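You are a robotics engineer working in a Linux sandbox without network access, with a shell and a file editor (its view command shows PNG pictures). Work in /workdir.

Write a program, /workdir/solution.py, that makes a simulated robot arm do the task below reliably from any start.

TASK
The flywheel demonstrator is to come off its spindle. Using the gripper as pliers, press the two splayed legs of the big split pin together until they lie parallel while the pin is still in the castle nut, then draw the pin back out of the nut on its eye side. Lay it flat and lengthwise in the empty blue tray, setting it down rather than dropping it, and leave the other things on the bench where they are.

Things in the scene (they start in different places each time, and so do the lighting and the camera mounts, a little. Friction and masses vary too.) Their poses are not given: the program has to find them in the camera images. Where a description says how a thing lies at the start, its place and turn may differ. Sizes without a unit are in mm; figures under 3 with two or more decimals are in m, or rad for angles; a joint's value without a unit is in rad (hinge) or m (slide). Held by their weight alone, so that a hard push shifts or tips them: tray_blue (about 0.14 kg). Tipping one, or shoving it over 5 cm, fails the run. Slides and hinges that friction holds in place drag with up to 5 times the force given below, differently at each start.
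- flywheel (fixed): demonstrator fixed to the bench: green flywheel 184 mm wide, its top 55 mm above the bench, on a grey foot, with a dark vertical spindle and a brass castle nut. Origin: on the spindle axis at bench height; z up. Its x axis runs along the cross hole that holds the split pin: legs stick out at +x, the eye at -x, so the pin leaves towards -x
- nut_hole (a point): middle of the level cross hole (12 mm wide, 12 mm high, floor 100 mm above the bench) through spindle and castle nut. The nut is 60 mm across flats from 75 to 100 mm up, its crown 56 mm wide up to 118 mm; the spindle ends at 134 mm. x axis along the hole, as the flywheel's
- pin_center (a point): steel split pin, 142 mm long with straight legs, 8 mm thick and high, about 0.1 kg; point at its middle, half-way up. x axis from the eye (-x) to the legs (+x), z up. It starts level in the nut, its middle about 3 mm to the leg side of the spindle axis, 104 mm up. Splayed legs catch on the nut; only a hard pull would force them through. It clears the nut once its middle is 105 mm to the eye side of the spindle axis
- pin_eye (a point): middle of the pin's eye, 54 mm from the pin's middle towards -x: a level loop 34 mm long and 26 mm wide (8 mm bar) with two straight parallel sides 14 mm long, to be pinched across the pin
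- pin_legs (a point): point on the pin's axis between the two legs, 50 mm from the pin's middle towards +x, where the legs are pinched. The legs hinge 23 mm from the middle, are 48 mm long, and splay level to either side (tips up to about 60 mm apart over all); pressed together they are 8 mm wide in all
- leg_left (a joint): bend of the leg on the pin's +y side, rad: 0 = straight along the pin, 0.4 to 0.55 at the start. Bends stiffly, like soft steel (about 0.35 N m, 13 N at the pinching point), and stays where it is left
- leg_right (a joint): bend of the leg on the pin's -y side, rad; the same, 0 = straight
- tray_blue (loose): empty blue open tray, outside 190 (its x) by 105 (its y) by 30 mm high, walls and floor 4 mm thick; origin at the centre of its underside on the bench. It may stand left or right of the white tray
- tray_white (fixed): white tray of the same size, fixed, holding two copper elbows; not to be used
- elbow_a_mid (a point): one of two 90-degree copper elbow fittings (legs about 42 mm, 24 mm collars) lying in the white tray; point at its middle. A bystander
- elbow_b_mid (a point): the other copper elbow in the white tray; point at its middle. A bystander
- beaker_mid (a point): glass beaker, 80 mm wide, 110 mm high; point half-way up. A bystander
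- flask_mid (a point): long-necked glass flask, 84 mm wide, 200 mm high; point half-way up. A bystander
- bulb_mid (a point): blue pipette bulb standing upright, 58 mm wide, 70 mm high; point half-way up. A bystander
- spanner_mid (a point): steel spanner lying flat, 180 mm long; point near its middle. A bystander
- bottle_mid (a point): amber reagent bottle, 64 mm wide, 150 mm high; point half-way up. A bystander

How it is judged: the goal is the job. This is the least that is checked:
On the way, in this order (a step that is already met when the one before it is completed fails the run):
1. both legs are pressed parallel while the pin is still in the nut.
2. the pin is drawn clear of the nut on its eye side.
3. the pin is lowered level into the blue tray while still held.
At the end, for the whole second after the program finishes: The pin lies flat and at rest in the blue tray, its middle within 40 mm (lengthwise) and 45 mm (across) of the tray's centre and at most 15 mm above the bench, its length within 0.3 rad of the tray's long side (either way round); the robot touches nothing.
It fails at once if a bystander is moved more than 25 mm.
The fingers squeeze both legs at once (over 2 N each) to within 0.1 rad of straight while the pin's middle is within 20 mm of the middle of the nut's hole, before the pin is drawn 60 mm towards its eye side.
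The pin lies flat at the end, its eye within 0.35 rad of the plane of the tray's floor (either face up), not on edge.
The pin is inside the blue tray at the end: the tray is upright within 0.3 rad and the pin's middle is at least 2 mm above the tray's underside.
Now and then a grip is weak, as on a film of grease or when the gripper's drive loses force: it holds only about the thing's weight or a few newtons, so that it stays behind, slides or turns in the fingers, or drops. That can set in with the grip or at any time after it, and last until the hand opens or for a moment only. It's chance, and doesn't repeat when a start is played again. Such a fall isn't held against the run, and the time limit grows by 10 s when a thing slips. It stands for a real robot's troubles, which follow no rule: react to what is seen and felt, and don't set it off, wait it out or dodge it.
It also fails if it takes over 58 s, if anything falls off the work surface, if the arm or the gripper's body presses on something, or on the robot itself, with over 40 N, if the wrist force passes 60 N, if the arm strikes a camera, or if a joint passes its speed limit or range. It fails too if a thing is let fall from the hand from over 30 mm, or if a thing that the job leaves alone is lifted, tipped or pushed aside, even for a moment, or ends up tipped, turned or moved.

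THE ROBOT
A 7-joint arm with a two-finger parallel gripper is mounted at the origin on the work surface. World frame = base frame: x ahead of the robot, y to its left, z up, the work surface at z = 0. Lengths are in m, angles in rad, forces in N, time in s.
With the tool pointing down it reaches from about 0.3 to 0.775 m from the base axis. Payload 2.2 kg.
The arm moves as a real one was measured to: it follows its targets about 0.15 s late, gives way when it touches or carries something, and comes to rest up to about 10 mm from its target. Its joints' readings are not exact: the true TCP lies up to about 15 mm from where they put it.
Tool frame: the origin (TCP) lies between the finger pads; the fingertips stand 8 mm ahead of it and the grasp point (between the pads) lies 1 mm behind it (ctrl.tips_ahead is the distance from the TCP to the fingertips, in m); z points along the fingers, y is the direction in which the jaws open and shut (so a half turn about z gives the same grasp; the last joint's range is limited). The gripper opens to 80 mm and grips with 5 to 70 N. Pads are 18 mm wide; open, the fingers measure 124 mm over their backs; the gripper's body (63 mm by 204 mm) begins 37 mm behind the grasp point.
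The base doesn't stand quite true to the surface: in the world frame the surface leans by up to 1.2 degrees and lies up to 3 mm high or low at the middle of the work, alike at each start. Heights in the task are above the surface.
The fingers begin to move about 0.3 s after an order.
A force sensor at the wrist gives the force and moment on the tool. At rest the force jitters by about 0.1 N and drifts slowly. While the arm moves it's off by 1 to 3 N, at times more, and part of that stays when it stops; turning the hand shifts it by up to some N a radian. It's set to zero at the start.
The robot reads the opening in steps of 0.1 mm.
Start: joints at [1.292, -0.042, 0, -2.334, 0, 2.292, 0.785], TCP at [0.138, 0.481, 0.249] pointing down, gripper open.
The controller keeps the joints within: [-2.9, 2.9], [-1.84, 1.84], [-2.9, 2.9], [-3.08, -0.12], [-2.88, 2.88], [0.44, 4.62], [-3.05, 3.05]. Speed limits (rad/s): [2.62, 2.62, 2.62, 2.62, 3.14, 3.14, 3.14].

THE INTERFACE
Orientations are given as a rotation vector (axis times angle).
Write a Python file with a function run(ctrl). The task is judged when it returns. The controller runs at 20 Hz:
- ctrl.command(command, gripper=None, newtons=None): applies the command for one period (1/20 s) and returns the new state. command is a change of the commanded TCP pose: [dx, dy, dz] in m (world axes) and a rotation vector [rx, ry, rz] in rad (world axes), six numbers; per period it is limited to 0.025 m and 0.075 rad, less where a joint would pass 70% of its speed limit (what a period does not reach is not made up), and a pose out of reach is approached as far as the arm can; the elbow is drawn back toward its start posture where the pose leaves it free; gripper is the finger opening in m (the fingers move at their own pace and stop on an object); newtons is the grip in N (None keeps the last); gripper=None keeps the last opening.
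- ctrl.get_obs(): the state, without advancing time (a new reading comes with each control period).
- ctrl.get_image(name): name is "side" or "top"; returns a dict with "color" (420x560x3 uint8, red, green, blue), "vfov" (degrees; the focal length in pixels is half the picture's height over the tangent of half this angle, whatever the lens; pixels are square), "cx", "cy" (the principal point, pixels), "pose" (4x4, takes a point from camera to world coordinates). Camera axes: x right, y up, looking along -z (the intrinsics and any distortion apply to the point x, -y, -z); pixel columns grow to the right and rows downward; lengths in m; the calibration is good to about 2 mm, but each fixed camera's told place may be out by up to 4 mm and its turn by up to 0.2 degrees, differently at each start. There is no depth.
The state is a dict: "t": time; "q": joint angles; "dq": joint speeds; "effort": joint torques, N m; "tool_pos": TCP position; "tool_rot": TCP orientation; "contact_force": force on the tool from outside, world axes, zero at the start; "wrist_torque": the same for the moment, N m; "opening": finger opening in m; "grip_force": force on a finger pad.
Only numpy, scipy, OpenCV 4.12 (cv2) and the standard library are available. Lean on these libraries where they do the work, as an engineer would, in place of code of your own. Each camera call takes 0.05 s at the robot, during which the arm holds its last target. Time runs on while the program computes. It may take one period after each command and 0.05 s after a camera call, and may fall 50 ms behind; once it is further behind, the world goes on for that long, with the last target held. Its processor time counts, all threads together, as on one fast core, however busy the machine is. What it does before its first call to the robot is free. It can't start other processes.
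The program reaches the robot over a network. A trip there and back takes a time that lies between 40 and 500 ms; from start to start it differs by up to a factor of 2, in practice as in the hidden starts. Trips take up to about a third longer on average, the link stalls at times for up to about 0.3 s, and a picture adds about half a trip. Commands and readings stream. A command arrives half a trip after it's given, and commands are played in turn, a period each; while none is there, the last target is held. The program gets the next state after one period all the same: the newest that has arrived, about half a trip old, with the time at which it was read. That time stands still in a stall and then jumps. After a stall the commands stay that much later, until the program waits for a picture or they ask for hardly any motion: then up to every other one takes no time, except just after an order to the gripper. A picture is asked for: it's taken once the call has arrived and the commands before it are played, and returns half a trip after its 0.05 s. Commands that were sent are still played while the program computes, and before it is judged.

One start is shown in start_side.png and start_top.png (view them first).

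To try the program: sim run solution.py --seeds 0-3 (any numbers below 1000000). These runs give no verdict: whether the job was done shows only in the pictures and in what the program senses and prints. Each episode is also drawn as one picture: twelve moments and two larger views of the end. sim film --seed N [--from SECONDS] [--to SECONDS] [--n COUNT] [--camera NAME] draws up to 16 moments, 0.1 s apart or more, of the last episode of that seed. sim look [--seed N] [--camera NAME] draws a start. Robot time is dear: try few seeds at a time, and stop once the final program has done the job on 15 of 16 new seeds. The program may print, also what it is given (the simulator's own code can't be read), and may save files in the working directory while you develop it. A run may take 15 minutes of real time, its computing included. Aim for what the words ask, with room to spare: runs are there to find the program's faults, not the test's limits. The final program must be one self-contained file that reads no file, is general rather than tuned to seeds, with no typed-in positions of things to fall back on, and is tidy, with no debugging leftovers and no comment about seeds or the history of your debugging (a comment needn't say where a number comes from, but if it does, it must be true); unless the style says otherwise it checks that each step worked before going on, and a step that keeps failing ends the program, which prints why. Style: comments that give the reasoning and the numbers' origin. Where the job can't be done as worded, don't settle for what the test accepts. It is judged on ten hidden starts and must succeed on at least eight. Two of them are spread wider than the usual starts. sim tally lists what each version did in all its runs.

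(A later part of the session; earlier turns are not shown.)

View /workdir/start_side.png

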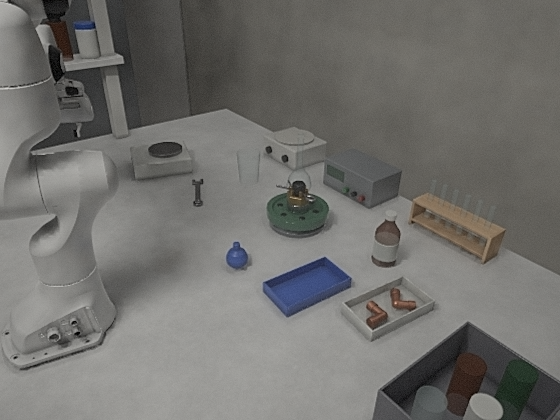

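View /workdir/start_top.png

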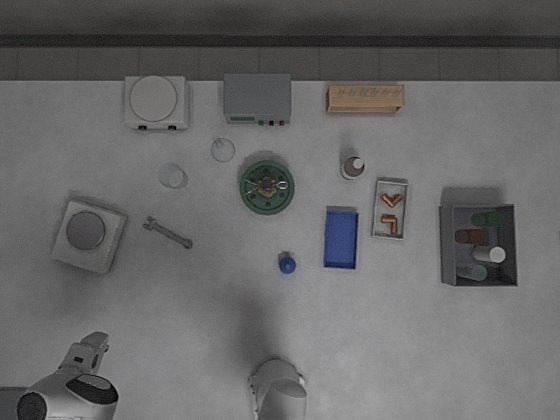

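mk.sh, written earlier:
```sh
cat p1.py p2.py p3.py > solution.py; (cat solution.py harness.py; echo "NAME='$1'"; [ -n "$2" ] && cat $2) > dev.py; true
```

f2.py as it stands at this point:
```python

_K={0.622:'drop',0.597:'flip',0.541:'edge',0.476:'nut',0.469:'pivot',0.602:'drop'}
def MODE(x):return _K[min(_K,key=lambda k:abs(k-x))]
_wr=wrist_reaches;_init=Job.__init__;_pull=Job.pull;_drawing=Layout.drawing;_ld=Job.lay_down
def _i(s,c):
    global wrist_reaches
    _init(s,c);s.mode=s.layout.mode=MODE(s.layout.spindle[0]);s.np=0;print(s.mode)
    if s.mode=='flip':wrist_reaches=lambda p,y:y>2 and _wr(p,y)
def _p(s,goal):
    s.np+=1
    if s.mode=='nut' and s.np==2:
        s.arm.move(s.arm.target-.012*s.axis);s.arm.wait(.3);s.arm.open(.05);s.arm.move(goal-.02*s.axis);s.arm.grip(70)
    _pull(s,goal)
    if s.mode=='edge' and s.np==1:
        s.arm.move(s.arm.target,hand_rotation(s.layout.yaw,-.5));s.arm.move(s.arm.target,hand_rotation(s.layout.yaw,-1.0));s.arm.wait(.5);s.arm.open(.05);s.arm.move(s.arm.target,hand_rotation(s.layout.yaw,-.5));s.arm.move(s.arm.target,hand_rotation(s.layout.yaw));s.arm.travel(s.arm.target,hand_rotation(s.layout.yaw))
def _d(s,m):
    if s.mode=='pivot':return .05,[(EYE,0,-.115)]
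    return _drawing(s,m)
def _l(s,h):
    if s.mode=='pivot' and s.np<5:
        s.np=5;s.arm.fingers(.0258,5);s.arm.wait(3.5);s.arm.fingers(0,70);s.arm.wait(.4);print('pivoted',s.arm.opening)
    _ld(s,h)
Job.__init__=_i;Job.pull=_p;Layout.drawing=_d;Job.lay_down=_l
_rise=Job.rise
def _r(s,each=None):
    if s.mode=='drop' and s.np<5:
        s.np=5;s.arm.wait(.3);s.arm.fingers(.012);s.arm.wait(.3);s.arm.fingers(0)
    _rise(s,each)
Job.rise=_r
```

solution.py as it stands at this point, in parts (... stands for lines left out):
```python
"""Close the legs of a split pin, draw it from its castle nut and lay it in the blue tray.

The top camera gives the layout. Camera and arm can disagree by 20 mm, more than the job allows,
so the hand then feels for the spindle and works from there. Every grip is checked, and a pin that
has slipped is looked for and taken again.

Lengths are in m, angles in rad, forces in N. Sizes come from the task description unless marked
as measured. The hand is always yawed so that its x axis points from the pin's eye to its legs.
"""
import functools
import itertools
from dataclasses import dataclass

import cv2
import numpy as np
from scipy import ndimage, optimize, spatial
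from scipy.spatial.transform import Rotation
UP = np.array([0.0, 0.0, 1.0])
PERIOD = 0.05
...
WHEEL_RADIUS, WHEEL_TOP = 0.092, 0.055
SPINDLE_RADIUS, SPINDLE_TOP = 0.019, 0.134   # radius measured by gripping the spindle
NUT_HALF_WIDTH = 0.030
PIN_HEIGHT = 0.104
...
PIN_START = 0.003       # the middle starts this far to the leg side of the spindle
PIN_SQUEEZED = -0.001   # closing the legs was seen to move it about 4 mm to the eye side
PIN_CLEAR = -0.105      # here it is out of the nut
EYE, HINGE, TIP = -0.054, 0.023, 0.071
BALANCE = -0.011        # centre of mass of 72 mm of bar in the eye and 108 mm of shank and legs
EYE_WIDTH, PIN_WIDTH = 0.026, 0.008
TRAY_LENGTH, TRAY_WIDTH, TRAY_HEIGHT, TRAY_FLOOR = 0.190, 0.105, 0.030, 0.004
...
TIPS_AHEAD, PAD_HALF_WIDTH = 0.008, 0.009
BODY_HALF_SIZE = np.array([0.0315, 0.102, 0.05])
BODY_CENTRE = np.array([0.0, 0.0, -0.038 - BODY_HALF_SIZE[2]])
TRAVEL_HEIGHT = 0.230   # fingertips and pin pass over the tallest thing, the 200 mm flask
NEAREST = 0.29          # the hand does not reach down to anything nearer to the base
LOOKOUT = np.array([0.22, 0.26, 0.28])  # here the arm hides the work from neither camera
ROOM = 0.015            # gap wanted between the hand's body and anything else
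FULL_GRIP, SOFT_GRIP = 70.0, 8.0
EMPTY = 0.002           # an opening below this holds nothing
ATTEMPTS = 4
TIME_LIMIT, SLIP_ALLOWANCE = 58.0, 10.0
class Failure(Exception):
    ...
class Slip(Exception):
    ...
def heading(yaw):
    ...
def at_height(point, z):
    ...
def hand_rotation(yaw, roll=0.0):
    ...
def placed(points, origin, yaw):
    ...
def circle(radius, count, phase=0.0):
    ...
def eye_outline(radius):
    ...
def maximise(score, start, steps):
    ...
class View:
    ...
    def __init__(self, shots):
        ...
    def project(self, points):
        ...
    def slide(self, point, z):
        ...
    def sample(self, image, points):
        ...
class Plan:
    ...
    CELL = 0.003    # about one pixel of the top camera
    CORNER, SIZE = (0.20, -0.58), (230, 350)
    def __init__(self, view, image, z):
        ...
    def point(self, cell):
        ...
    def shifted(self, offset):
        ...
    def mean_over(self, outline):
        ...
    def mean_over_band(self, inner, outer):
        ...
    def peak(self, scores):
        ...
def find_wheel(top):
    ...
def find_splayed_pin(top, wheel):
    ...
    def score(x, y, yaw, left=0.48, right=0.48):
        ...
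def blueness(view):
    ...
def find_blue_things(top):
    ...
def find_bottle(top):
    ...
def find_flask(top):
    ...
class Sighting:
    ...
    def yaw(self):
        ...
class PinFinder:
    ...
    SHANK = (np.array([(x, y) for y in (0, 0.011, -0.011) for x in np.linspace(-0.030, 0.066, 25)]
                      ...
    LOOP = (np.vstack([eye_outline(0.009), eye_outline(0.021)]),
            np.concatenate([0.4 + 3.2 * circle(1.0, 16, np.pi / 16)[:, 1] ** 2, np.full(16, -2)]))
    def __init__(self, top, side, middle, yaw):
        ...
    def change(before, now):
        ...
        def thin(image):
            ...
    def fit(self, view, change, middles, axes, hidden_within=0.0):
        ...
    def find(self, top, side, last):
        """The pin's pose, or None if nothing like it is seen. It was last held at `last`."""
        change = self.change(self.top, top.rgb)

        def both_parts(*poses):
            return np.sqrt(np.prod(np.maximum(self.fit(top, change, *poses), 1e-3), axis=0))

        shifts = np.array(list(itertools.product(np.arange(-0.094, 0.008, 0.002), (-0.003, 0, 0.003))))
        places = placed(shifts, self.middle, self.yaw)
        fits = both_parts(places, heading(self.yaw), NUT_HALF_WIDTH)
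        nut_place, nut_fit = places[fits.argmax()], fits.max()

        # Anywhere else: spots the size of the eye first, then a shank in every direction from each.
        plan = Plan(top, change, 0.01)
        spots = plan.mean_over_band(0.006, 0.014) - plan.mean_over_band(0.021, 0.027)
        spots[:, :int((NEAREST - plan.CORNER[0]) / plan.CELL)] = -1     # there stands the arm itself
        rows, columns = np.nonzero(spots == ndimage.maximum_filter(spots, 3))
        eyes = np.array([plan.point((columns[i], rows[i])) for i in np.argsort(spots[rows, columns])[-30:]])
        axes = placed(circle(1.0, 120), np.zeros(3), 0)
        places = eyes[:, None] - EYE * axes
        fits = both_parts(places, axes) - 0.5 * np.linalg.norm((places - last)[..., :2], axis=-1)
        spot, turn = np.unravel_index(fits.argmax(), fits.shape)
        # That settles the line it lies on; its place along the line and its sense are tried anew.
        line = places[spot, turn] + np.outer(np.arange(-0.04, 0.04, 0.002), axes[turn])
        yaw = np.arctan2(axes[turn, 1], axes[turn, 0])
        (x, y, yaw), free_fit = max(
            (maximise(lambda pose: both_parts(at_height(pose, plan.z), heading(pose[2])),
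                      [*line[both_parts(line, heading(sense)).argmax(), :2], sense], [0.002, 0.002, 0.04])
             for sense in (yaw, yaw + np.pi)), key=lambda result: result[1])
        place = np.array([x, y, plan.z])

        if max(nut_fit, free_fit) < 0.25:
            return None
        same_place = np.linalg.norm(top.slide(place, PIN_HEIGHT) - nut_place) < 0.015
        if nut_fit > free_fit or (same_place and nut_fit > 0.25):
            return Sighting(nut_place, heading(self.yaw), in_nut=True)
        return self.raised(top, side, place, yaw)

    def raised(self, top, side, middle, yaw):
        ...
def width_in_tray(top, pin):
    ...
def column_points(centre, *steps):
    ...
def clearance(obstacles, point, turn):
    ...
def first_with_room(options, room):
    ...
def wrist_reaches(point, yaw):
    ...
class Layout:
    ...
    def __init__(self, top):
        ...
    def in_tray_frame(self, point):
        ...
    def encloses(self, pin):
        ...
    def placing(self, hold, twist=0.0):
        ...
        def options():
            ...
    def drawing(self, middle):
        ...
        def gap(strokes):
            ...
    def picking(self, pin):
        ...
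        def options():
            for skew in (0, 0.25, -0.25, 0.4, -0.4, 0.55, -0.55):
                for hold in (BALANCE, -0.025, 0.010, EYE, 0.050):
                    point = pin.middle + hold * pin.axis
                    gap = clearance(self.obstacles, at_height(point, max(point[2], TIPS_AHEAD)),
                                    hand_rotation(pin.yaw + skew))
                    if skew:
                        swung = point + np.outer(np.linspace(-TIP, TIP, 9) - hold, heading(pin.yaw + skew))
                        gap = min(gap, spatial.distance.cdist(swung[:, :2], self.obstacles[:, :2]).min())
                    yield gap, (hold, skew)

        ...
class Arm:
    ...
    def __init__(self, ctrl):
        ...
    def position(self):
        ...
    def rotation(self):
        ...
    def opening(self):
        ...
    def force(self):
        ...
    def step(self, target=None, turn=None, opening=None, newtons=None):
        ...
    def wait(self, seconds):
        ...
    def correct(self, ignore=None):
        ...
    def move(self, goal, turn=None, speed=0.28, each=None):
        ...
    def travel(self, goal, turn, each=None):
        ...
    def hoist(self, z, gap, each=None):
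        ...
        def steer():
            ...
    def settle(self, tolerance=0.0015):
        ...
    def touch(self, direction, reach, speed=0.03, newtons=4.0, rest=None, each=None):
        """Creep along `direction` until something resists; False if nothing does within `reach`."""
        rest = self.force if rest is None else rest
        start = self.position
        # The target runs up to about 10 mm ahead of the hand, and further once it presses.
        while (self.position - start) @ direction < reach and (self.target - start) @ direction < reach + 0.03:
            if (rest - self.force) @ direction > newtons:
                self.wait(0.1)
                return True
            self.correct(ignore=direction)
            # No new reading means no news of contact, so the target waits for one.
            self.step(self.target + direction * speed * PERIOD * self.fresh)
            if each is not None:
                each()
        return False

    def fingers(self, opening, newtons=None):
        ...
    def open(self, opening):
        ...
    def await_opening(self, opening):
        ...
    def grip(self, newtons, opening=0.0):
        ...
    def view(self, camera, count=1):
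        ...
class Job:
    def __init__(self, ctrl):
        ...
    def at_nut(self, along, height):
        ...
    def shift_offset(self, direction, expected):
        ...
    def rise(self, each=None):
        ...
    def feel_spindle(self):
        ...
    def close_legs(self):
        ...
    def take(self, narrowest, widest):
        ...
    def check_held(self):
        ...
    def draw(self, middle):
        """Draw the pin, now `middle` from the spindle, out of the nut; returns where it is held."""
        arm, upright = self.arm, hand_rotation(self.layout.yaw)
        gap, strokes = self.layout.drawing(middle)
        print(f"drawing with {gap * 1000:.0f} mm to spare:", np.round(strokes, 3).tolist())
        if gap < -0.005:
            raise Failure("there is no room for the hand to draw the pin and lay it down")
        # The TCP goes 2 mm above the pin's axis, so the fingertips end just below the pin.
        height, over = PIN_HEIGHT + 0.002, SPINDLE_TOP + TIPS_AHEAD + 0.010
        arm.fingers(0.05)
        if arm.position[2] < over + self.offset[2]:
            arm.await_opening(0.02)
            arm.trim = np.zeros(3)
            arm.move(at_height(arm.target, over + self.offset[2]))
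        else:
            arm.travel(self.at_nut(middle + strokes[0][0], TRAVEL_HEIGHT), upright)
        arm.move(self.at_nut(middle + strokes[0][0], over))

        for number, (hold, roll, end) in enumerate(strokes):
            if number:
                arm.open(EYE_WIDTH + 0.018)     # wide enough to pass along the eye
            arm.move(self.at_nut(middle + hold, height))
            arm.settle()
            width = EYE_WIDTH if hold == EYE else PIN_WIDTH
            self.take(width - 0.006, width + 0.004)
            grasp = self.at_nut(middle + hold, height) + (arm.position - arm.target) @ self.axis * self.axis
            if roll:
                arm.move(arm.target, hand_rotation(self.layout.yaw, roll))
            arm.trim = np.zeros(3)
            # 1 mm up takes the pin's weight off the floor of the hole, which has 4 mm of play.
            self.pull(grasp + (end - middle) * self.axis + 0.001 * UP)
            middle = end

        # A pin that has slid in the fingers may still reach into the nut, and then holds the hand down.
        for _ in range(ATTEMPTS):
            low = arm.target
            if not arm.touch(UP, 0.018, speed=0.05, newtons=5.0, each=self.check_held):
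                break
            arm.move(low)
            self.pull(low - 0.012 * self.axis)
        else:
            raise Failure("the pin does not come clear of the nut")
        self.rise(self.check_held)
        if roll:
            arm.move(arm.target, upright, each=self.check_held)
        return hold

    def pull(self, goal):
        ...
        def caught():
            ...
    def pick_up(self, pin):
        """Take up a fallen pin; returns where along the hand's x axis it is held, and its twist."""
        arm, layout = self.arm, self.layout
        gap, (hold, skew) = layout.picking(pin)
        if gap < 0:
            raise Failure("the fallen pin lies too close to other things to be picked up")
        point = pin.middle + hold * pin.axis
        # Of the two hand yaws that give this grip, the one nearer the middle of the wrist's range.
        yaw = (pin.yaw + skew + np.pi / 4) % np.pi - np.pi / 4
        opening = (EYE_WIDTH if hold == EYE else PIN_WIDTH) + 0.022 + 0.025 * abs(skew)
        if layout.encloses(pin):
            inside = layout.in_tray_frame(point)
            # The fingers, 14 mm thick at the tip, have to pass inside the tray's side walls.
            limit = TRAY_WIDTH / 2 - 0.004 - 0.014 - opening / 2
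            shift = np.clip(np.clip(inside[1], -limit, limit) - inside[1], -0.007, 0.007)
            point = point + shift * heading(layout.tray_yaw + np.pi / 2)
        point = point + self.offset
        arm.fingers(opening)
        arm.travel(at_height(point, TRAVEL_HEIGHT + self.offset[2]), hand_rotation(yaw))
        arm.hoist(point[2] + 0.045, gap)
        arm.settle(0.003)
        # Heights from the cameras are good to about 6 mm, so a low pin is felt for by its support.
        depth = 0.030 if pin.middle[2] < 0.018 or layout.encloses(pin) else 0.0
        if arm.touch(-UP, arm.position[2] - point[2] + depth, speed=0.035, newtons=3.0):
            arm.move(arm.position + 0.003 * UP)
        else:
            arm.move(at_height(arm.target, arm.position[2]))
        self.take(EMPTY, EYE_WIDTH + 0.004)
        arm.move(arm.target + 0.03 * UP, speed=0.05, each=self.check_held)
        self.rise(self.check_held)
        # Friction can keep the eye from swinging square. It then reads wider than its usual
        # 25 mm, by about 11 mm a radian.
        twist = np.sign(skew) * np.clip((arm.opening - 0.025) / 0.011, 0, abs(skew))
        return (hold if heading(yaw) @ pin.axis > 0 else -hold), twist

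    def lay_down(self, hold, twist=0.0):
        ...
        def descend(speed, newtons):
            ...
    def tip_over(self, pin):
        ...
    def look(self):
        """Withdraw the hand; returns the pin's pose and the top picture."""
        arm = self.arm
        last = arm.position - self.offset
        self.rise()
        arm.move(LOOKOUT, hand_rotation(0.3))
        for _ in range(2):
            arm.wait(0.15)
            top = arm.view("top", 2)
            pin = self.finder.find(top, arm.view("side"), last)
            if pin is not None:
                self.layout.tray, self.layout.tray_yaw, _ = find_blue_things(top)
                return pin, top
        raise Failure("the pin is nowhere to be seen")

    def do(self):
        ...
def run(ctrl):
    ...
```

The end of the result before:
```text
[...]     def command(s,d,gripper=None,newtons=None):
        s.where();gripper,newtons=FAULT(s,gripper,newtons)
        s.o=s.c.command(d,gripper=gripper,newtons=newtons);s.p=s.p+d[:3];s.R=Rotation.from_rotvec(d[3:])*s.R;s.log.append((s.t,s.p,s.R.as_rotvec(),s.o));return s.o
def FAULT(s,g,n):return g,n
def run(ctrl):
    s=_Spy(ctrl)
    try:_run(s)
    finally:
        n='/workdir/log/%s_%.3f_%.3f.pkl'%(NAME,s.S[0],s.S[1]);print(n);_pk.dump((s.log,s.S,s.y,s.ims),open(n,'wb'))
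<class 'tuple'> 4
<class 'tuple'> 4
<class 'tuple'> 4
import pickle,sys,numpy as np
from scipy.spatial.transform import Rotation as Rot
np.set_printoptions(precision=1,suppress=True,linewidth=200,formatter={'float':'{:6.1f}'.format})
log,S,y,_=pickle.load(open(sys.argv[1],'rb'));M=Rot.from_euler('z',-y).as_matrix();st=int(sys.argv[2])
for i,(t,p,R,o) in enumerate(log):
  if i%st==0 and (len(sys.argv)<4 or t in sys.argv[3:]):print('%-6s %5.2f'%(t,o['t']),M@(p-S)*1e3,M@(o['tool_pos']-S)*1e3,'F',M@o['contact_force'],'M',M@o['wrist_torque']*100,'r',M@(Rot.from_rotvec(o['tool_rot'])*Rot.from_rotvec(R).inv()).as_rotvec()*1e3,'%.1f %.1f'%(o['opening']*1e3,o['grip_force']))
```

```bash
cd /workdir; python3 - <<'E'
import pickle,numpy as np
for f in ['log/f_0.602_0.183.pkl','log/f_0.626_0.052.pkl']:
    log,S,y,ims=pickle.load(open(f,'rb'));print(f)
    last=None
    for t,p,R,o in log:
        if t!=last: print('  ',t,round(o['t'],2),round(o['opening']*1e3,1),round(o['grip_force']),np.round(R,2));last=t
E
```

```text
log/f_0.602_0.183.pkl
   __ini 0.03 80.5 0 [ 2.51  1.89 -0.  ]
   feel_ 1.0 17.3 0 [ 2.51  1.89 -0.  ]
   close 11.9 37.9 25 [2.62 1.74 0.  ]
   draw 15.95 6.7 31 [2.62 1.74 0.  ]
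   draw.take 18.95 50.0 0 [2.62 1.74 0.  ]
   draw.pull 19.8 25.9 11 [2.62 1.74 0.  ]
   draw 20.55 25.2 70 [2.62 1.74 0.  ]
   draw.take 22.5 44.0 0 [2.62 1.74 0.  ]
   draw.pull 23.5 7.2 70 [2.62 1.74 0.  ]
   draw 24.75 7.2 70 [2.62 1.74 0.  ]
   draw.rise 26.05 10.9 0 [2.62 1.74 0.  ]
   look.rise 26.55 0.4 0 [2.62 1.74 0.  ]
   look 26.85 0.4 0 [2.62 1.74 0.  ]
   pick_ 29.17 0.4 0 [3.11 0.47 0.  ]
   pick_.take 35.97 54.2 3 [1.75 2.61 0.  ]
   pick_ 36.87 26.2 70 [1.75 2.61 0.  ]
   pick_.rise 37.47 26.2 70 [1.75 2.61 0.  ]
   lay_d 39.87 26.2 70 [1.75 2.61 0.  ]
   lay_d.desce 43.17 26.2 70 [3.14 0.09 0.  ]
   lay_d 46.52 26.9 8 [3.14 0.09 0.  ]
   lay_d.desce 46.87 28.3 8 [3.14 0.09 0.  ]
   lay_d 46.97 28.3 8 [3.14 0.09 0.  ]
   look.rise 48.27 40.3 0 [3.14 0.09 0.  ]
   look 49.22 40.3 0 [3.14 0.09 0.  ]
log/f_0.626_0.052.pkl
   __ini 0.03 80.5 0 [ 2.51  1.89 -0.  ]
   feel_ 1.02 14.8 0 [ 2.51  1.89 -0.  ]
   close 11.22 38.1 25 [2.6  1.77 0.  ]
   draw 15.38 6.7 30 [2.6  1.77 0.  ]
   draw.take 18.38 50.0 0 [2.6  1.77 0.  ]
   draw.pull 19.23 25.1 70 [2.6  1.77 0.  ]
   draw 19.98 25.1 70 [2.6  1.77 0.  ]
   draw.take 21.98 44.0 0 [2.6  1.77 0.  ]
   draw.pull 22.98 7.2 70 [2.6  1.77 0.  ]
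   draw 24.18 7.2 70 [2.6  1.77 0.  ]
   draw.rise 25.52 11.1 0 [2.6  1.77 0.  ]
   look.rise 26.02 0.4 0 [2.6  1.77 0.  ]
   look 26.57 0.4 0 [2.6  1.77 0.  ]
   pick_ 29.16 0.4 0 [3.11 0.47 0.  ]
   pick_.take 35.91 43.7 6 [2.15 2.29 0.  ]
   pick_ 37.01 7.7 65 [2.15 2.29 0.  ]
   pick_.rise 37.61 7.7 65 [2.15 2.29 0.  ]
   lay_d 40.01 6.3 70 [2.15 2.29 0.  ]
   lay_d.desce 43.26 6.3 70 [3.14 0.06 0.  ]
   lay_d 45.01 6.5 70 [3.14 0.06 0.  ]
   lay_d.desce 45.36 7.8 8 [3.14 0.06 0.  ]
   lay_d 46.61 7.8 8 [3.14 0.06 0.  ]
   look.rise 48.01 19.9 0 [3.14 0.06 0.  ]
   look 48.96 19.9 0 [3.14 0.06 0.  ]
```

```bash
cd /workdir; python3 - <<'E'
import re
s=open('p3.py').read()
s=s.replace('''        # Friction can keep the eye from swinging square. It then reads wider than its usual
        # 25 mm, by about 11 mm a radian.
        twist = np.sign(skew) * np.clip((arm.opening - 0.025) / 0.011, 0, abs(skew))
''','''        # Friction can keep the eye from swinging square. Being 8 mm longer than wide, it then
        # reads about 8 mm a radian more than the 25 mm measured in a square grip.
        twist = np.sign(skew) * np.clip((arm.opening - 0.025) / 0.008, 0, abs(skew))
''')
s=s.replace('''        print(f"drawing with {gap * 1000:.0f} mm to spare:", np.round(strokes, 3).tolist())
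''','''        print(f"drawing in {len(strokes)} stroke(s), with {gap * 1000:.0f} mm to spare for the hand")
''')
s=s.replace("# The fingers, 14 mm thick at the tip, have to pass inside the tray's side walls.","# The fingers, taken as 14 mm thick at the tip, have to pass inside the side walls.")
s=s.replace('''                self.layout.tray, self.layout.tray_yaw, _ = find_blue_things(top)
''','''                # A pin across the tray can spoil its outline; the last known place then stands.
                with contextlib.suppress(Failure):
                    self.layout.tray, self.layout.tray_yaw, _ = find_blue_things(top)
''')
open('p3.py','w').write(s)
s=open('p1.py').read()
s=s.replace("as measured. The hand is always yawed so that its x axis points from the pin's eye to its legs.","as measured. A pin's yaw points from its eye to its legs; the hand's jaws close across its own yaw.")
s=s.replace("import functools\n","import contextlib\nimport functools\n")
open('p1.py','w').write(s)
s=open('f2.py').read()
s=s.replace("def _l(s,h):","def _l(s,h,*a):").replace("    _ld(s,h)\n","    print('hold',h,a);_ld(s,h,*a)\n")
s+='''
_look=Job.look
def _lk(s):
    p,t=_look(s);print('pin',p.middle.round(3),round(p.yaw,2),'tray',s.layout.tray.round(3),round(s.layout.tray_yaw,2));return p,t
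Job.look=_lk
'''
open('f2.py','w').write(s)
E
sh mk.sh h f2.py; awk 'length>105{print FILENAME": "FNR": "length}' solution.py; python3 -m pyflakes solution.py 2>&1 | head; sim run dev.py --seeds 4
```

```text
solution.py: 345: 108
solution.py: 355: 106
solution.py: 514: 107
solution.py: 638: 111
solution.py: 806: 108
seed 4: stopped at 58.00 s: out of time (58.0 s, 1.09 s of it while the program computed)
  peaks (forces smoothed over 0.04 s; joint_speed as a share of its limit): {'wrist_N': 19.45, 'joint_speed': 0.61}
  printed:
    drop
    legs pressed to 6.7 mm with 31 N
    drawing in 2 stroke(s), with 80 mm to spare for the hand
    the pin has left the fingers
    pin [0.54  0.05  0.011] 2.32 tray [ 0.5   -0.412  0.   ] 0.06
    29.3 s: the pin is loose at [0.54  0.05  0.011]
    hold -0.054 (np.float64(-0.0),)
    pin [ 0.507 -0.411  0.008] 0.08 tray [ 0.5   -0.412  0.   ] 0.06
    53.4 s: the pin is on its edge at [ 0.507 -0.411  0.008]
    /workdir/log/h_0.602_0.183.pkl
seed 4 drawn, picture: /workdir/pics/film_50_4.png
1 run
```

View /workdir/pics/film_50_4.png

```bash
cd /workdir; python3 - <<'E'
import pickle,numpy as np,cv2
from solution import *
log,S,y,ims=pickle.load(open('log/h_0.602_0.183.pkl','rb'))
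last=None
for t,p,R,o in log:
    if t!=last: print('  ',t,round(o['t'],2),round(o['opening']*1e3,1),round(o['grip_force']),np.round(R,2),np.round(o['tool_pos'],3));last=t
tops=[i for t,n,i,o in ims if n=='top']
out=[]
for k,c in ((2,[.54,.05,.01]),(4,[.507,-.411,.008])):
    v=View(tops[k:k+2]);px=v.project(np.array(c)).astype(int)
    out.append(cv2.resize(v.rgb[px[1]-45:px[1]+45,px[0]-45:px[0]+45].astype(np.uint8),None,fx=7,fy=7,interpolation=cv2.INTER_CUBIC))
print(width_in_tray(v,Sighting(np.array([.507,-.411,.008]),heading(.08))))
cv2.imwrite('z.png',np.hstack(out)[...,::-1])
E
```

View /workdir/z.png

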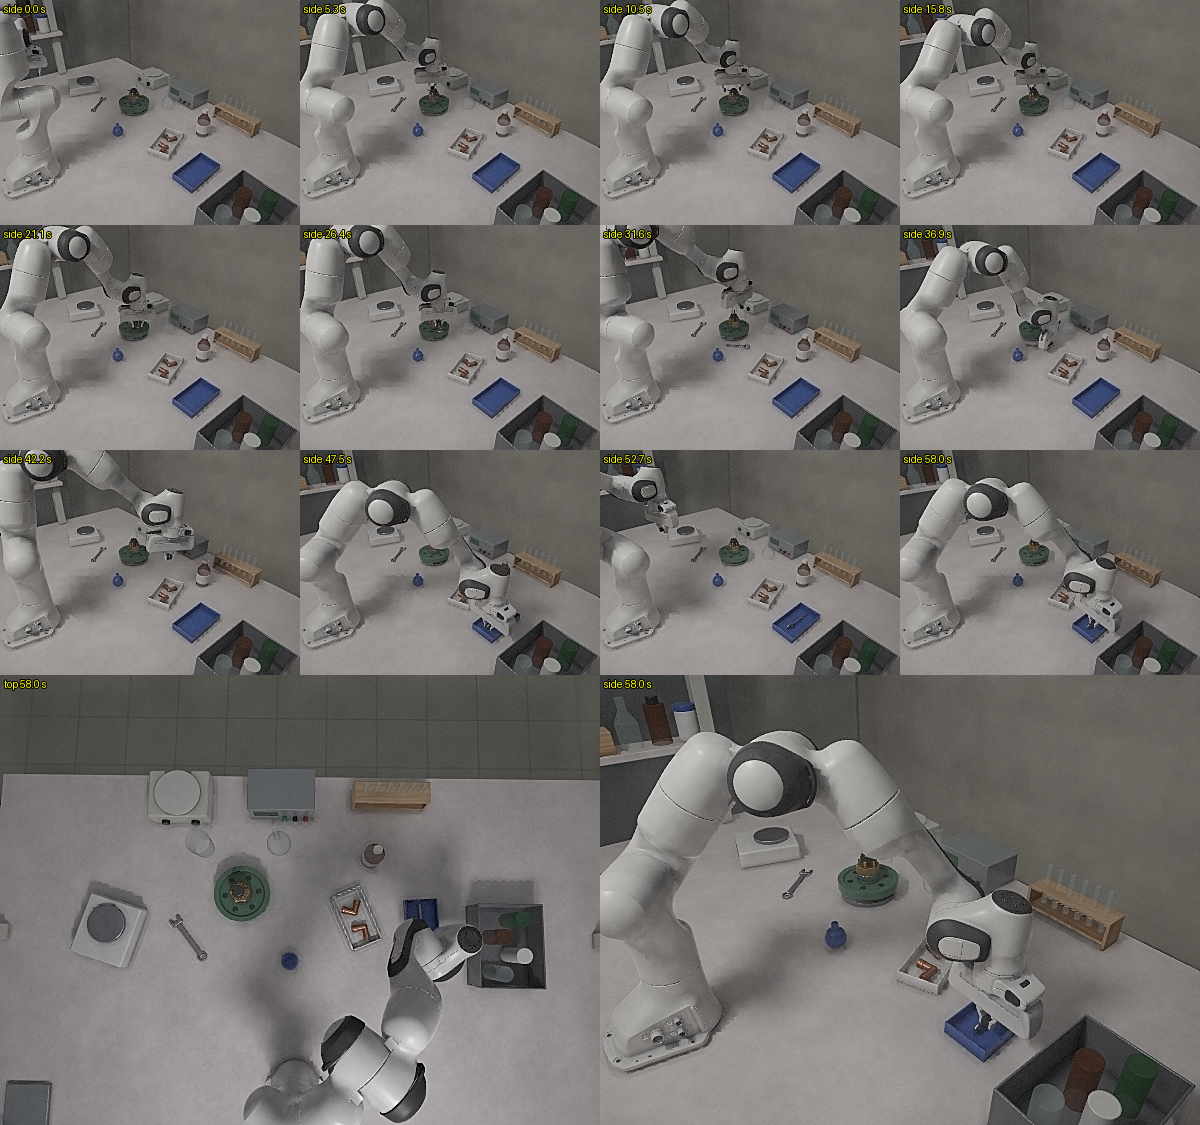

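```text
   __ini 0.03 80.5 0 [ 2.51  1.89 -0.  ] [0.137 0.48  0.249]
   feel_ 1.0 17.3 0 [ 2.51  1.89 -0.  ] [0.137 0.48  0.249]
   close 11.9 37.9 25 [2.62 1.74 0.  ] [0.608 0.18  0.143]
   draw 15.95 6.7 31 [2.62 1.74 0.  ] [0.633 0.24  0.112]
   draw.take 18.95 50.0 0 [2.62 1.74 0.  ] [0.586 0.13  0.114]
   draw.pull 19.8 25.2 70 [2.62 1.74 0.  ] [0.586 0.131 0.115]
   draw 21.0 26.0 7 [2.62 1.74 0.  ] [0.574 0.1   0.113]
   draw.take 22.95 44.0 0 [2.62 1.74 0.  ] [0.59  0.139 0.115]
   draw.pull 23.95 7.2 70 [2.62 1.74 0.  ] [0.591 0.139 0.114]
   draw 25.15 7.2 70 [2.62 1.74 0.  ] [0.561 0.066 0.11 ]
   draw.rise 26.45 10.9 0 [2.62 1.74 0.  ] [0.56  0.066 0.14 ]
   look.rise 26.95 0.4 0 [2.62 1.74 0.  ] [0.563 0.067 0.184]
   look 27.25 0.4 0 [2.62 1.73 0.  ] [0.558 0.067 0.23 ]
   pick_ 29.79 0.4 0 [3.11 0.47 0.  ] [0.218 0.26  0.278]
   pick_.take 36.74 54.2 3 [1.6 2.7 0. ] [0.584 0.009 0.016]
   pick_ 37.84 7.3 70 [1.6 2.7 0. ] [0.588 0.009 0.019]
   pick_.rise 38.44 7.3 70 [1.6 2.7 0. ] [0.597 0.009 0.037]
   lay_d 40.84 7.3 70 [1.6 2.7 0. ] [0.583 0.009 0.23 ]
   lay_d.desce 44.34 7.3 70 [3.14 0.1  0.  ] [ 0.449 -0.414  0.147]
   lay_d 47.54 7.3 70 [3.14 0.1  0.  ] [ 0.454 -0.419  0.024]
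   lay_d.desce 47.89 7.9 8 [3.14 0.1  0.  ] [ 0.454 -0.419  0.022]
   lay_d 48.04 7.9 8 [3.14 0.1  0.  ] [ 0.454 -0.419  0.022]
   look.rise 49.29 20.0 0 [3.14 0.1  0.  ] [ 0.462 -0.426  0.039]
   look 50.24 20.0 0 [3.14 0.1  0.  ] [ 0.463 -0.424  0.228]
   tip_o 53.71 20.0 0 [3.11 0.47 0.  ] [0.222 0.25  0.279]
0.011000000000000001
```

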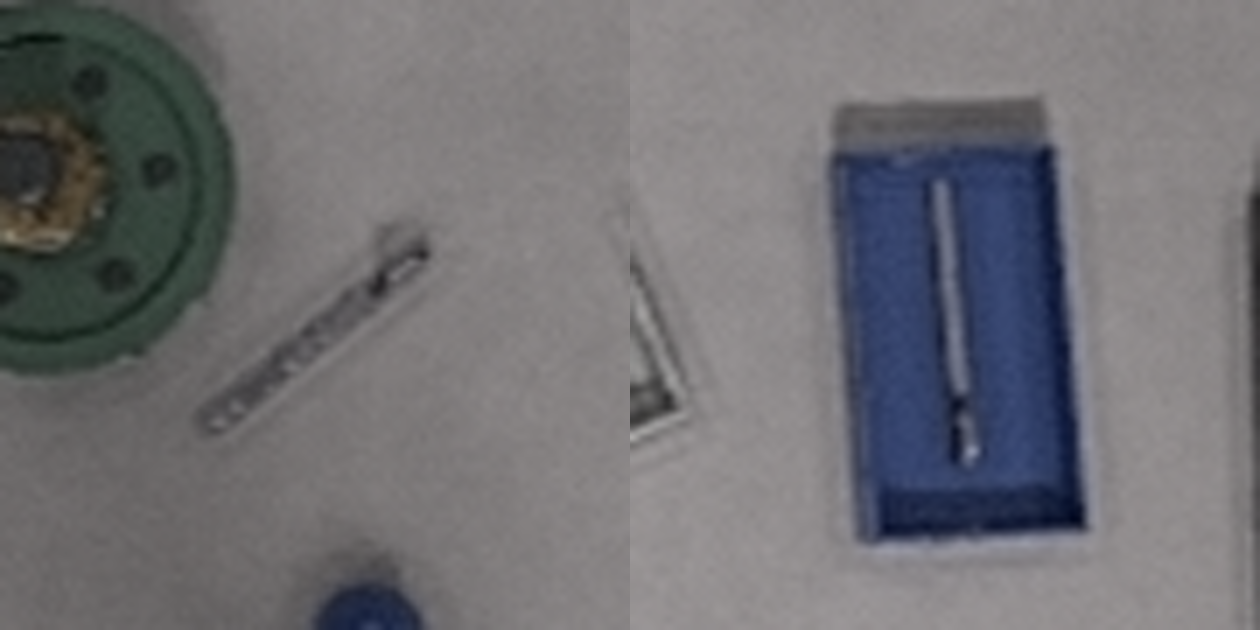

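```bash
cd /workdir; python3 - <<'E'
def rep(f,a,b):
    s=open(f).read();assert a in s,a;open(f,'w').write(s.replace(a,b))
rep('p1.py','''        eyes = np.array([plan.point((columns[i], rows[i])) for i in np.argsort(spots[rows, columns])[-30:]])
''','''        strongest = np.argsort(spots[rows, columns])[-30:]
        eyes = np.array([plan.point((columns[i], rows[i])) for i in strongest])
''')
rep('p1.py','''                      [*line[both_parts(line, heading(sense)).argmax(), :2], sense], [0.002, 0.002, 0.04])
''','''                      [*line[both_parts(line, heading(sense)).argmax(), :2], sense],
                      [0.002, 0.002, 0.04])
''')
rep('p1.py','''                        swung = point + np.outer(np.linspace(-TIP, TIP, 9) - hold, heading(pin.yaw + skew))
''','''                        stations = np.linspace(-TIP, TIP, 9) - hold
                        swung = point + np.outer(stations, heading(pin.yaw + skew))
''')
rep('p2.py','''        while (self.position - start) @ direction < reach and (self.target - start) @ direction < reach + 0.03:
''','''        while ((self.position - start) @ direction < reach
               and (self.target - start) @ direction < reach + 0.03):
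''')
rep('p3.py','''            grasp = self.at_nut(middle + hold, height) + (arm.position - arm.target) @ self.axis * self.axis
''','''            lag = (arm.position - arm.target) @ self.axis
            grasp = self.at_nut(middle + hold + lag, height)
''')
E
sh mk.sh x; python3 - <<'E'
import ast,re
src=open('/workdir/solution.py').read();t=ast.parse(src)
names=set()
for n in ast.walk(t):
    if isinstance(n,(ast.FunctionDef,ast.ClassDef)):names.add(n.name)
    if isinstance(n,ast.Name) and isinstance(n.ctx,ast.Store):names.add(n.id)
    if isinstance(n,ast.alias):names.add(n.name)
print([n for n in names if len(re.findall(r'\b'+n+r'\b',src))<2])
E
grep -n -i -E 'seed|debug|todo' solution.py; sim run solution.py --seeds 300-307
```

```text
['run', 'numpy']
seed 300: ran (37.58 s, 0.35 s of it while the program computed)
  peaks (forces smoothed over 0.04 s; joint_speed as a share of its limit): {'wrist_N': 16.81, 'joint_speed': 0.36}
  printed:
    legs pressed to 6.8 mm with 32 N
    drawing in 2 stroke(s), with 87 mm to spare for the hand
    done after 36.1 s: the pin lies flat in the blue tray
seed 301: ran (38.64 s, 0.43 s of it while the program computed)
  peaks (forces smoothed over 0.04 s; joint_speed as a share of its limit): {'wrist_N': 19.08, 'joint_speed': 0.61}
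  printed:
    legs pressed to 6.7 mm with 32 N
    drawing in 1 stroke(s), with 26 mm to spare for the hand
    done after 37.2 s: the pin lies flat in the blue tray
seed 302: ran (39.43 s, 0.5 s of it while the program computed)
  peaks (forces smoothed over 0.04 s; joint_speed as a share of its limit): {'wrist_N': 22.63, 'joint_speed': 0.66}
  printed:
    legs pressed to 6.7 mm with 29 N
    drawing in 1 stroke(s), with 18 mm to spare for the hand
    done after 38.0 s: the pin lies flat in the blue tray
seed 303: ran (36.46 s, 0.38 s of it while the program computed)
  peaks (forces smoothed over 0.04 s; joint_speed as a share of its limit): {'wrist_N': 17.66, 'joint_speed': 0.38}
  printed:
    legs pressed to 6.8 mm with 32 N
    drawing in 1 stroke(s), with 5 mm to spare for the hand
    done after 35.0 s: the pin lies flat in the blue tray
seed 304: ran (39.03 s, 0.89 s of it while the program computed)
  peaks (forces smoothed over 0.04 s; joint_speed as a share of its limit): {'wrist_N': 17.62, 'joint_speed': 0.67}
  printed:
    legs pressed to 6.7 mm with 31 N
    drawing in 1 stroke(s), with 12 mm to spare for the hand
    done after 37.1 s: the pin lies flat in the blue tray
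seed 305: ran (39.79 s, 0.41 s of it while the program computed)
  peaks (forces smoothed over 0.04 s; joint_speed as a share of its limit): {'wrist_N': 15.87, 'joint_speed': 0.37}
  printed:
    legs pressed to 6.6 mm with 27 N
    drawing in 2 stroke(s), with 80 mm to spare for the hand
    grip of only 11 N, gripping again
    done after 38.4 s: the pin lies flat in the blue tray
seed 306: ran (38.29 s, 0.5 s of it while the program computed)
  peaks (forces smoothed over 0.04 s; joint_speed as a share of its limit): {'wrist_N': 13.05, 'joint_speed': 0.43}
  printed:
    legs pressed to 6.7 mm with 31 N
    drawing in 2 stroke(s), with 63 mm to spare for the hand
    done after 36.8 s: the pin lies flat in the blue tray
seed 307: ran (40.06 s, 0.38 s of it while the program computed)
  peaks (forces smoothed over 0.04 s; joint_speed as a share of its limit): {'wrist_N': 16.09, 'joint_speed': 0.44}
  printed:
    legs pressed to 6.6 mm with 26 N
    drawing in 2 stroke(s), with 63 mm to spare for the hand
    done after 38.6 s: the pin lies flat in the blue tray
seed 300 drawn, picture: /workdir/pics/film_58_300.png
seed 301 drawn, picture: /workdir/pics/film_58_301.png
seed 302 drawn, picture: /workdir/pics/film_58_302.png
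seed 303 drawn, picture: /workdir/pics/film_58_303.png
seed 304 drawn, picture: /workdir/pics/film_58_304.png
seed 305 drawn, picture: /workdir/pics/film_58_305.png
seed 306 drawn, picture: /workdir/pics/film_58_306.png
seed 307 drawn, picture: /workdir/pics/film_58_307.png
8 run
```

```bash
cd /workdir; sim run solution.py --seeds 308-315; sim tally | tail -30
```

View /workdir/pics/film_58_303.png

```text
seed 308: ran (39.12 s, 0.64 s of it while the program computed)
  peaks (forces smoothed over 0.04 s; joint_speed as a share of its limit): {'wrist_N': 14.24, 'joint_speed': 0.39}
  printed:
    legs pressed to 6.6 mm with 26 N
    drawing in 2 stroke(s), with 25 mm to spare for the hand
    done after 37.5 s: the pin lies flat in the blue tray
seed 309: ran (38.67 s, 0.81 s of it while the program computed)
  peaks (forces smoothed over 0.04 s; joint_speed as a share of its limit): {'wrist_N': 16.26, 'joint_speed': 0.38}
  printed:
    legs pressed to 6.7 mm with 30 N
    drawing in 2 stroke(s), with 86 mm to spare for the hand
    done after 37.0 s: the pin lies flat in the blue tray
seed 310: ran (38.7 s, 0.52 s of it while the program computed)
  peaks (forces smoothed over 0.04 s; joint_speed as a share of its limit): {'wrist_N': 13.21, 'joint_speed': 0.43}
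  printed:
    legs pressed to 6.7 mm with 28 N
    drawing in 2 stroke(s), with 49 mm to spare for the hand
    done after 37.3 s: the pin lies flat in the blue tray
seed 311: ran (38.68 s, 0.33 s of it while the program computed)
  peaks (forces smoothed over 0.04 s; joint_speed as a share of its limit): {'wrist_N': 14.28, 'joint_speed': 0.4}
  printed:
    legs pressed to 6.7 mm with 30 N
    drawing in 2 stroke(s), with 71 mm to spare for the hand
    grip of only 20 N, gripping again
    done after 37.3 s: the pin lies flat in the blue tray
seed 312: ran (39.39 s, 0.52 s of it while the program computed)
  peaks (forces smoothed over 0.04 s; joint_speed as a share of its limit): {'wrist_N': 20.21, 'joint_speed': 0.51}
  printed:
    legs pressed to 6.7 mm with 30 N
    drawing in 1 stroke(s), with 24 mm to spare for the hand
    done after 38.0 s: the pin lies flat in the blue tray
seed 313: ran (39.66 s, 0.29 s of it while the program computed)
  peaks (forces smoothed over 0.04 s; joint_speed as a share of its limit): {'wrist_N': 14.19, 'joint_speed': 0.32}
  printed:
    legs pressed to 6.7 mm with 31 N
    drawing in 2 stroke(s), with 20 mm to spare for the hand
    done after 38.3 s: the pin lies flat in the blue tray
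seed 314: ran (37.86 s, 0.45 s of it while the program computed)
  peaks (forces smoothed over 0.04 s; joint_speed as a share of its limit): {'wrist_N': 18.47, 'joint_speed': 0.39}
  printed:
    legs pressed to 6.7 mm with 30 N
    drawing in 2 stroke(s), with 85 mm to spare for the hand
    done after 36.4 s: the pin lies flat in the blue tray
seed 315: ran (38.24 s, 0.45 s of it while the program computed)
  peaks (forces smoothed over 0.04 s; joint_speed as a share of its limit): {'wrist_N': 19.54, 'joint_speed': 0.42}
  printed:
    legs pressed to 6.6 mm with 27 N
    drawing in 2 stroke(s), with 43 mm to spare for the hand
    done after 36.9 s: the pin lies flat in the blue tray
seed 308 drawn, picture: /workdir/pics/film_66_308.png
seed 309 drawn, picture: /workdir/pics/film_66_309.png
seed 310 drawn, picture: /workdir/pics/film_66_310.png
seed 311 drawn, picture: /workdir/pics/film_66_311.png
seed 312 drawn, picture: /workdir/pics/film_66_312.png
seed 313 drawn, picture: /workdir/pics/film_66_313.png
seed 314 drawn, picture: /workdir/pics/film_66_314.png
seed 315 drawn, picture: /workdir/pics/film_66_315.png
8 run
versions 1-1: 2 runs
version 2, grab.py: 10 runs, on seeds 2-11; peak wrist force 0 N, highest fall 0 mm, largest shift of a thing to be left alone 0 mm
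version 3, exp1.py: 2 runs, on seeds 0-1; peak wrist force 14 N, highest fall 0 mm, largest shift of a thing to be left alone 0 mm
version 4, exp2.py: 2 runs, on seeds 2-3; peak wrist force 18 N, highest fall 3 mm, largest shift of a thing to be left alone 0 mm
version 5, dev.py: 4 runs, on seeds 3,9-10,120; peak wrist force 22 N, highest fall 0 mm, largest shift of a thing to be left alone 0 mm
version 6, dev.py: 4 runs, on seeds 4,7-8,11; peak wrist force 20 N, highest fall 172 mm, largest shift of a thing to be left alone 0 mm
version 7, dev.py: 12 runs, on seeds 200-211; peak wrist force 22 N, highest fall 0 mm, largest shift of a thing to be left alone 0 mm
version 8, dev.py: 5 runs, on seeds 0,2-3,5,7; peak wrist force 18 N, highest fall 0 mm, largest shift of a thing to be left alone 0 mm
version 9, dev.py: 4 runs, on seeds 0,2,4,7; peak wrist force 23 N, highest fall 52 mm, largest shift of a thing to be left alone 0 mm
version 10, dev.py: 2 runs, on seeds 2,4; peak wrist force 20 N, highest fall 52 mm, largest shift of a thing to be left alone 0 mm
version 11, dev.py: 2 runs, on seeds 4,7; peak wrist force 21 N, highest fall 52 mm, largest shift of a thing to be left alone 0 mm
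version 12, dev.py: 1 runs, on seeds 4; peak wrist force 19 N, highest fall 53 mm, largest shift of a thing to be left alone 0 mm
version 13, solution.py as it stands: 16 runs, on seeds 300-315; peak wrist force 23 N, highest fall 0 mm, largest shift of a thing to be left alone 0 mm
```

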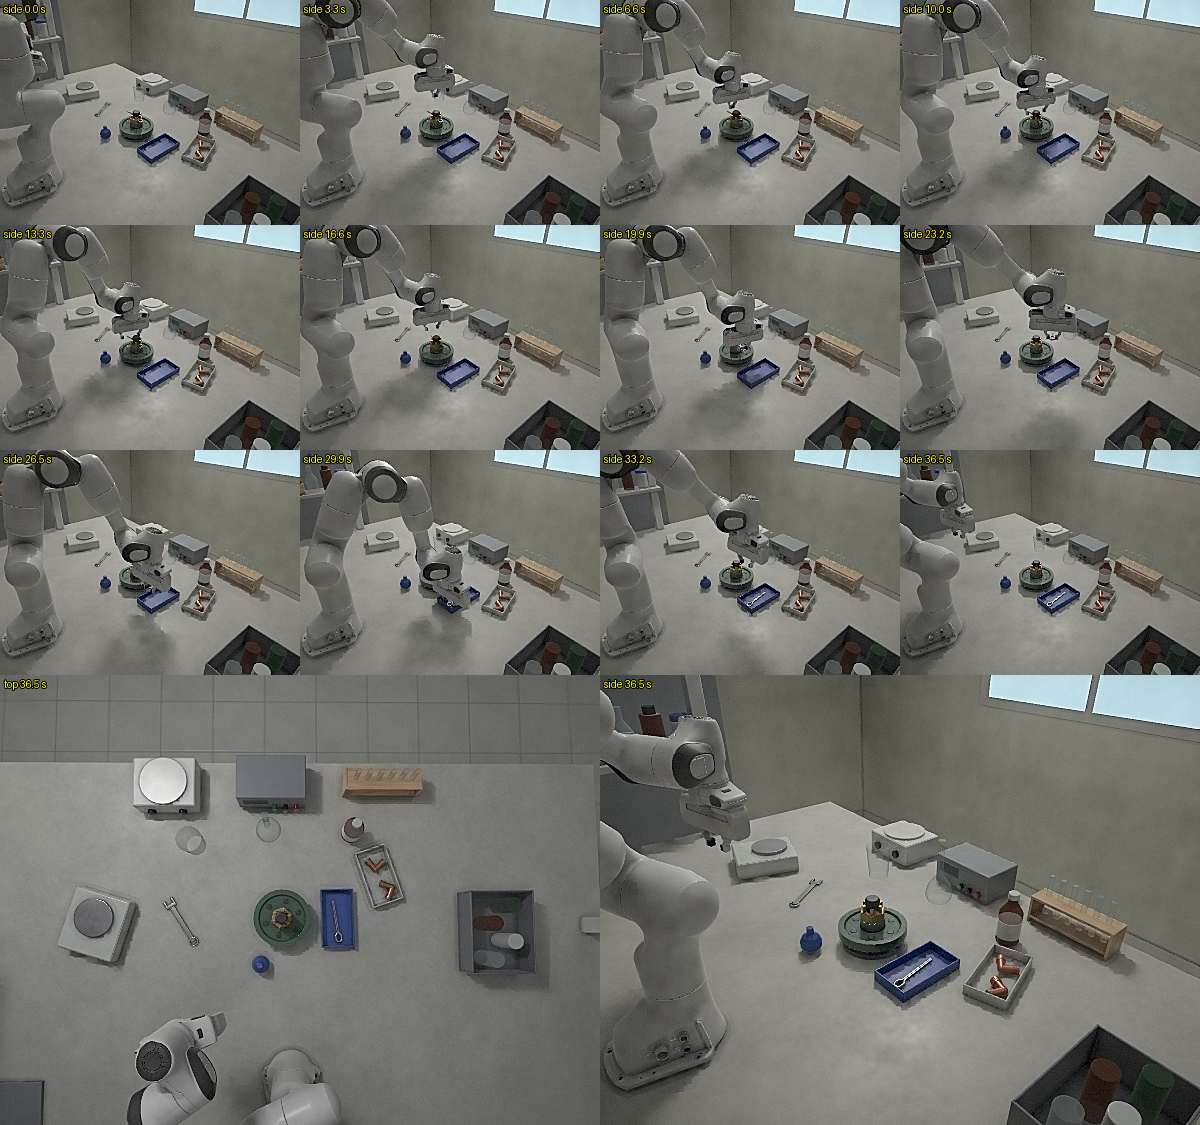

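```bash
cd /workdir; python3 - <<'E'
import cv2,glob,numpy as np
T=[]
for s in range(300,316):
    im=cv2.imread(glob.glob(f'pics/film_*_{s}.png')[0])[675:,:600]
    b,g,r=cv2.split(im.astype(float));m=((b-r)/(b+10)>.25).astype(np.uint8)
    n,l,st,c=cv2.connectedComponentsWithStats(m);k=1+st[1:,4].argmax();x,y=c[k].astype(int)
    t=cv2.resize(im[y-45:y+45,x-45:x+45],None,fx=3.4,fy=3.4,interpolation=cv2.INTER_CUBIC);cv2.putText(t,str(s),(4,18),0,.6,(0,255,255),2);T.append(t)
cv2.imwrite('z.png',np.vstack([np.hstack(T[i:i+4]) for i in range(0,16,4)]))
E
```

View /workdir/z.png

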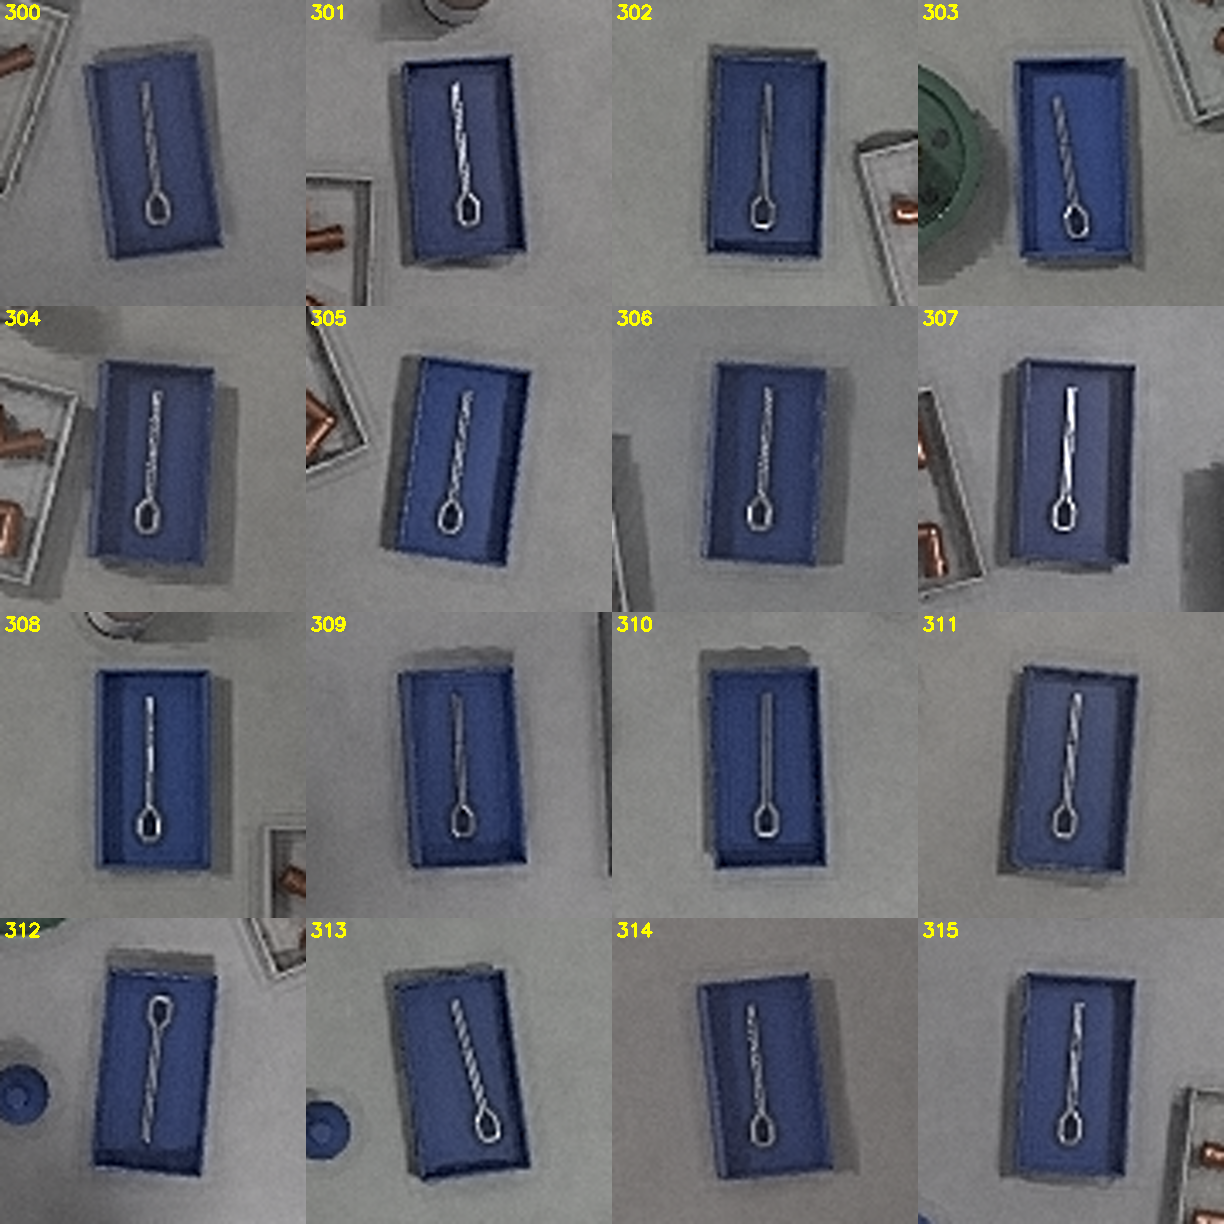

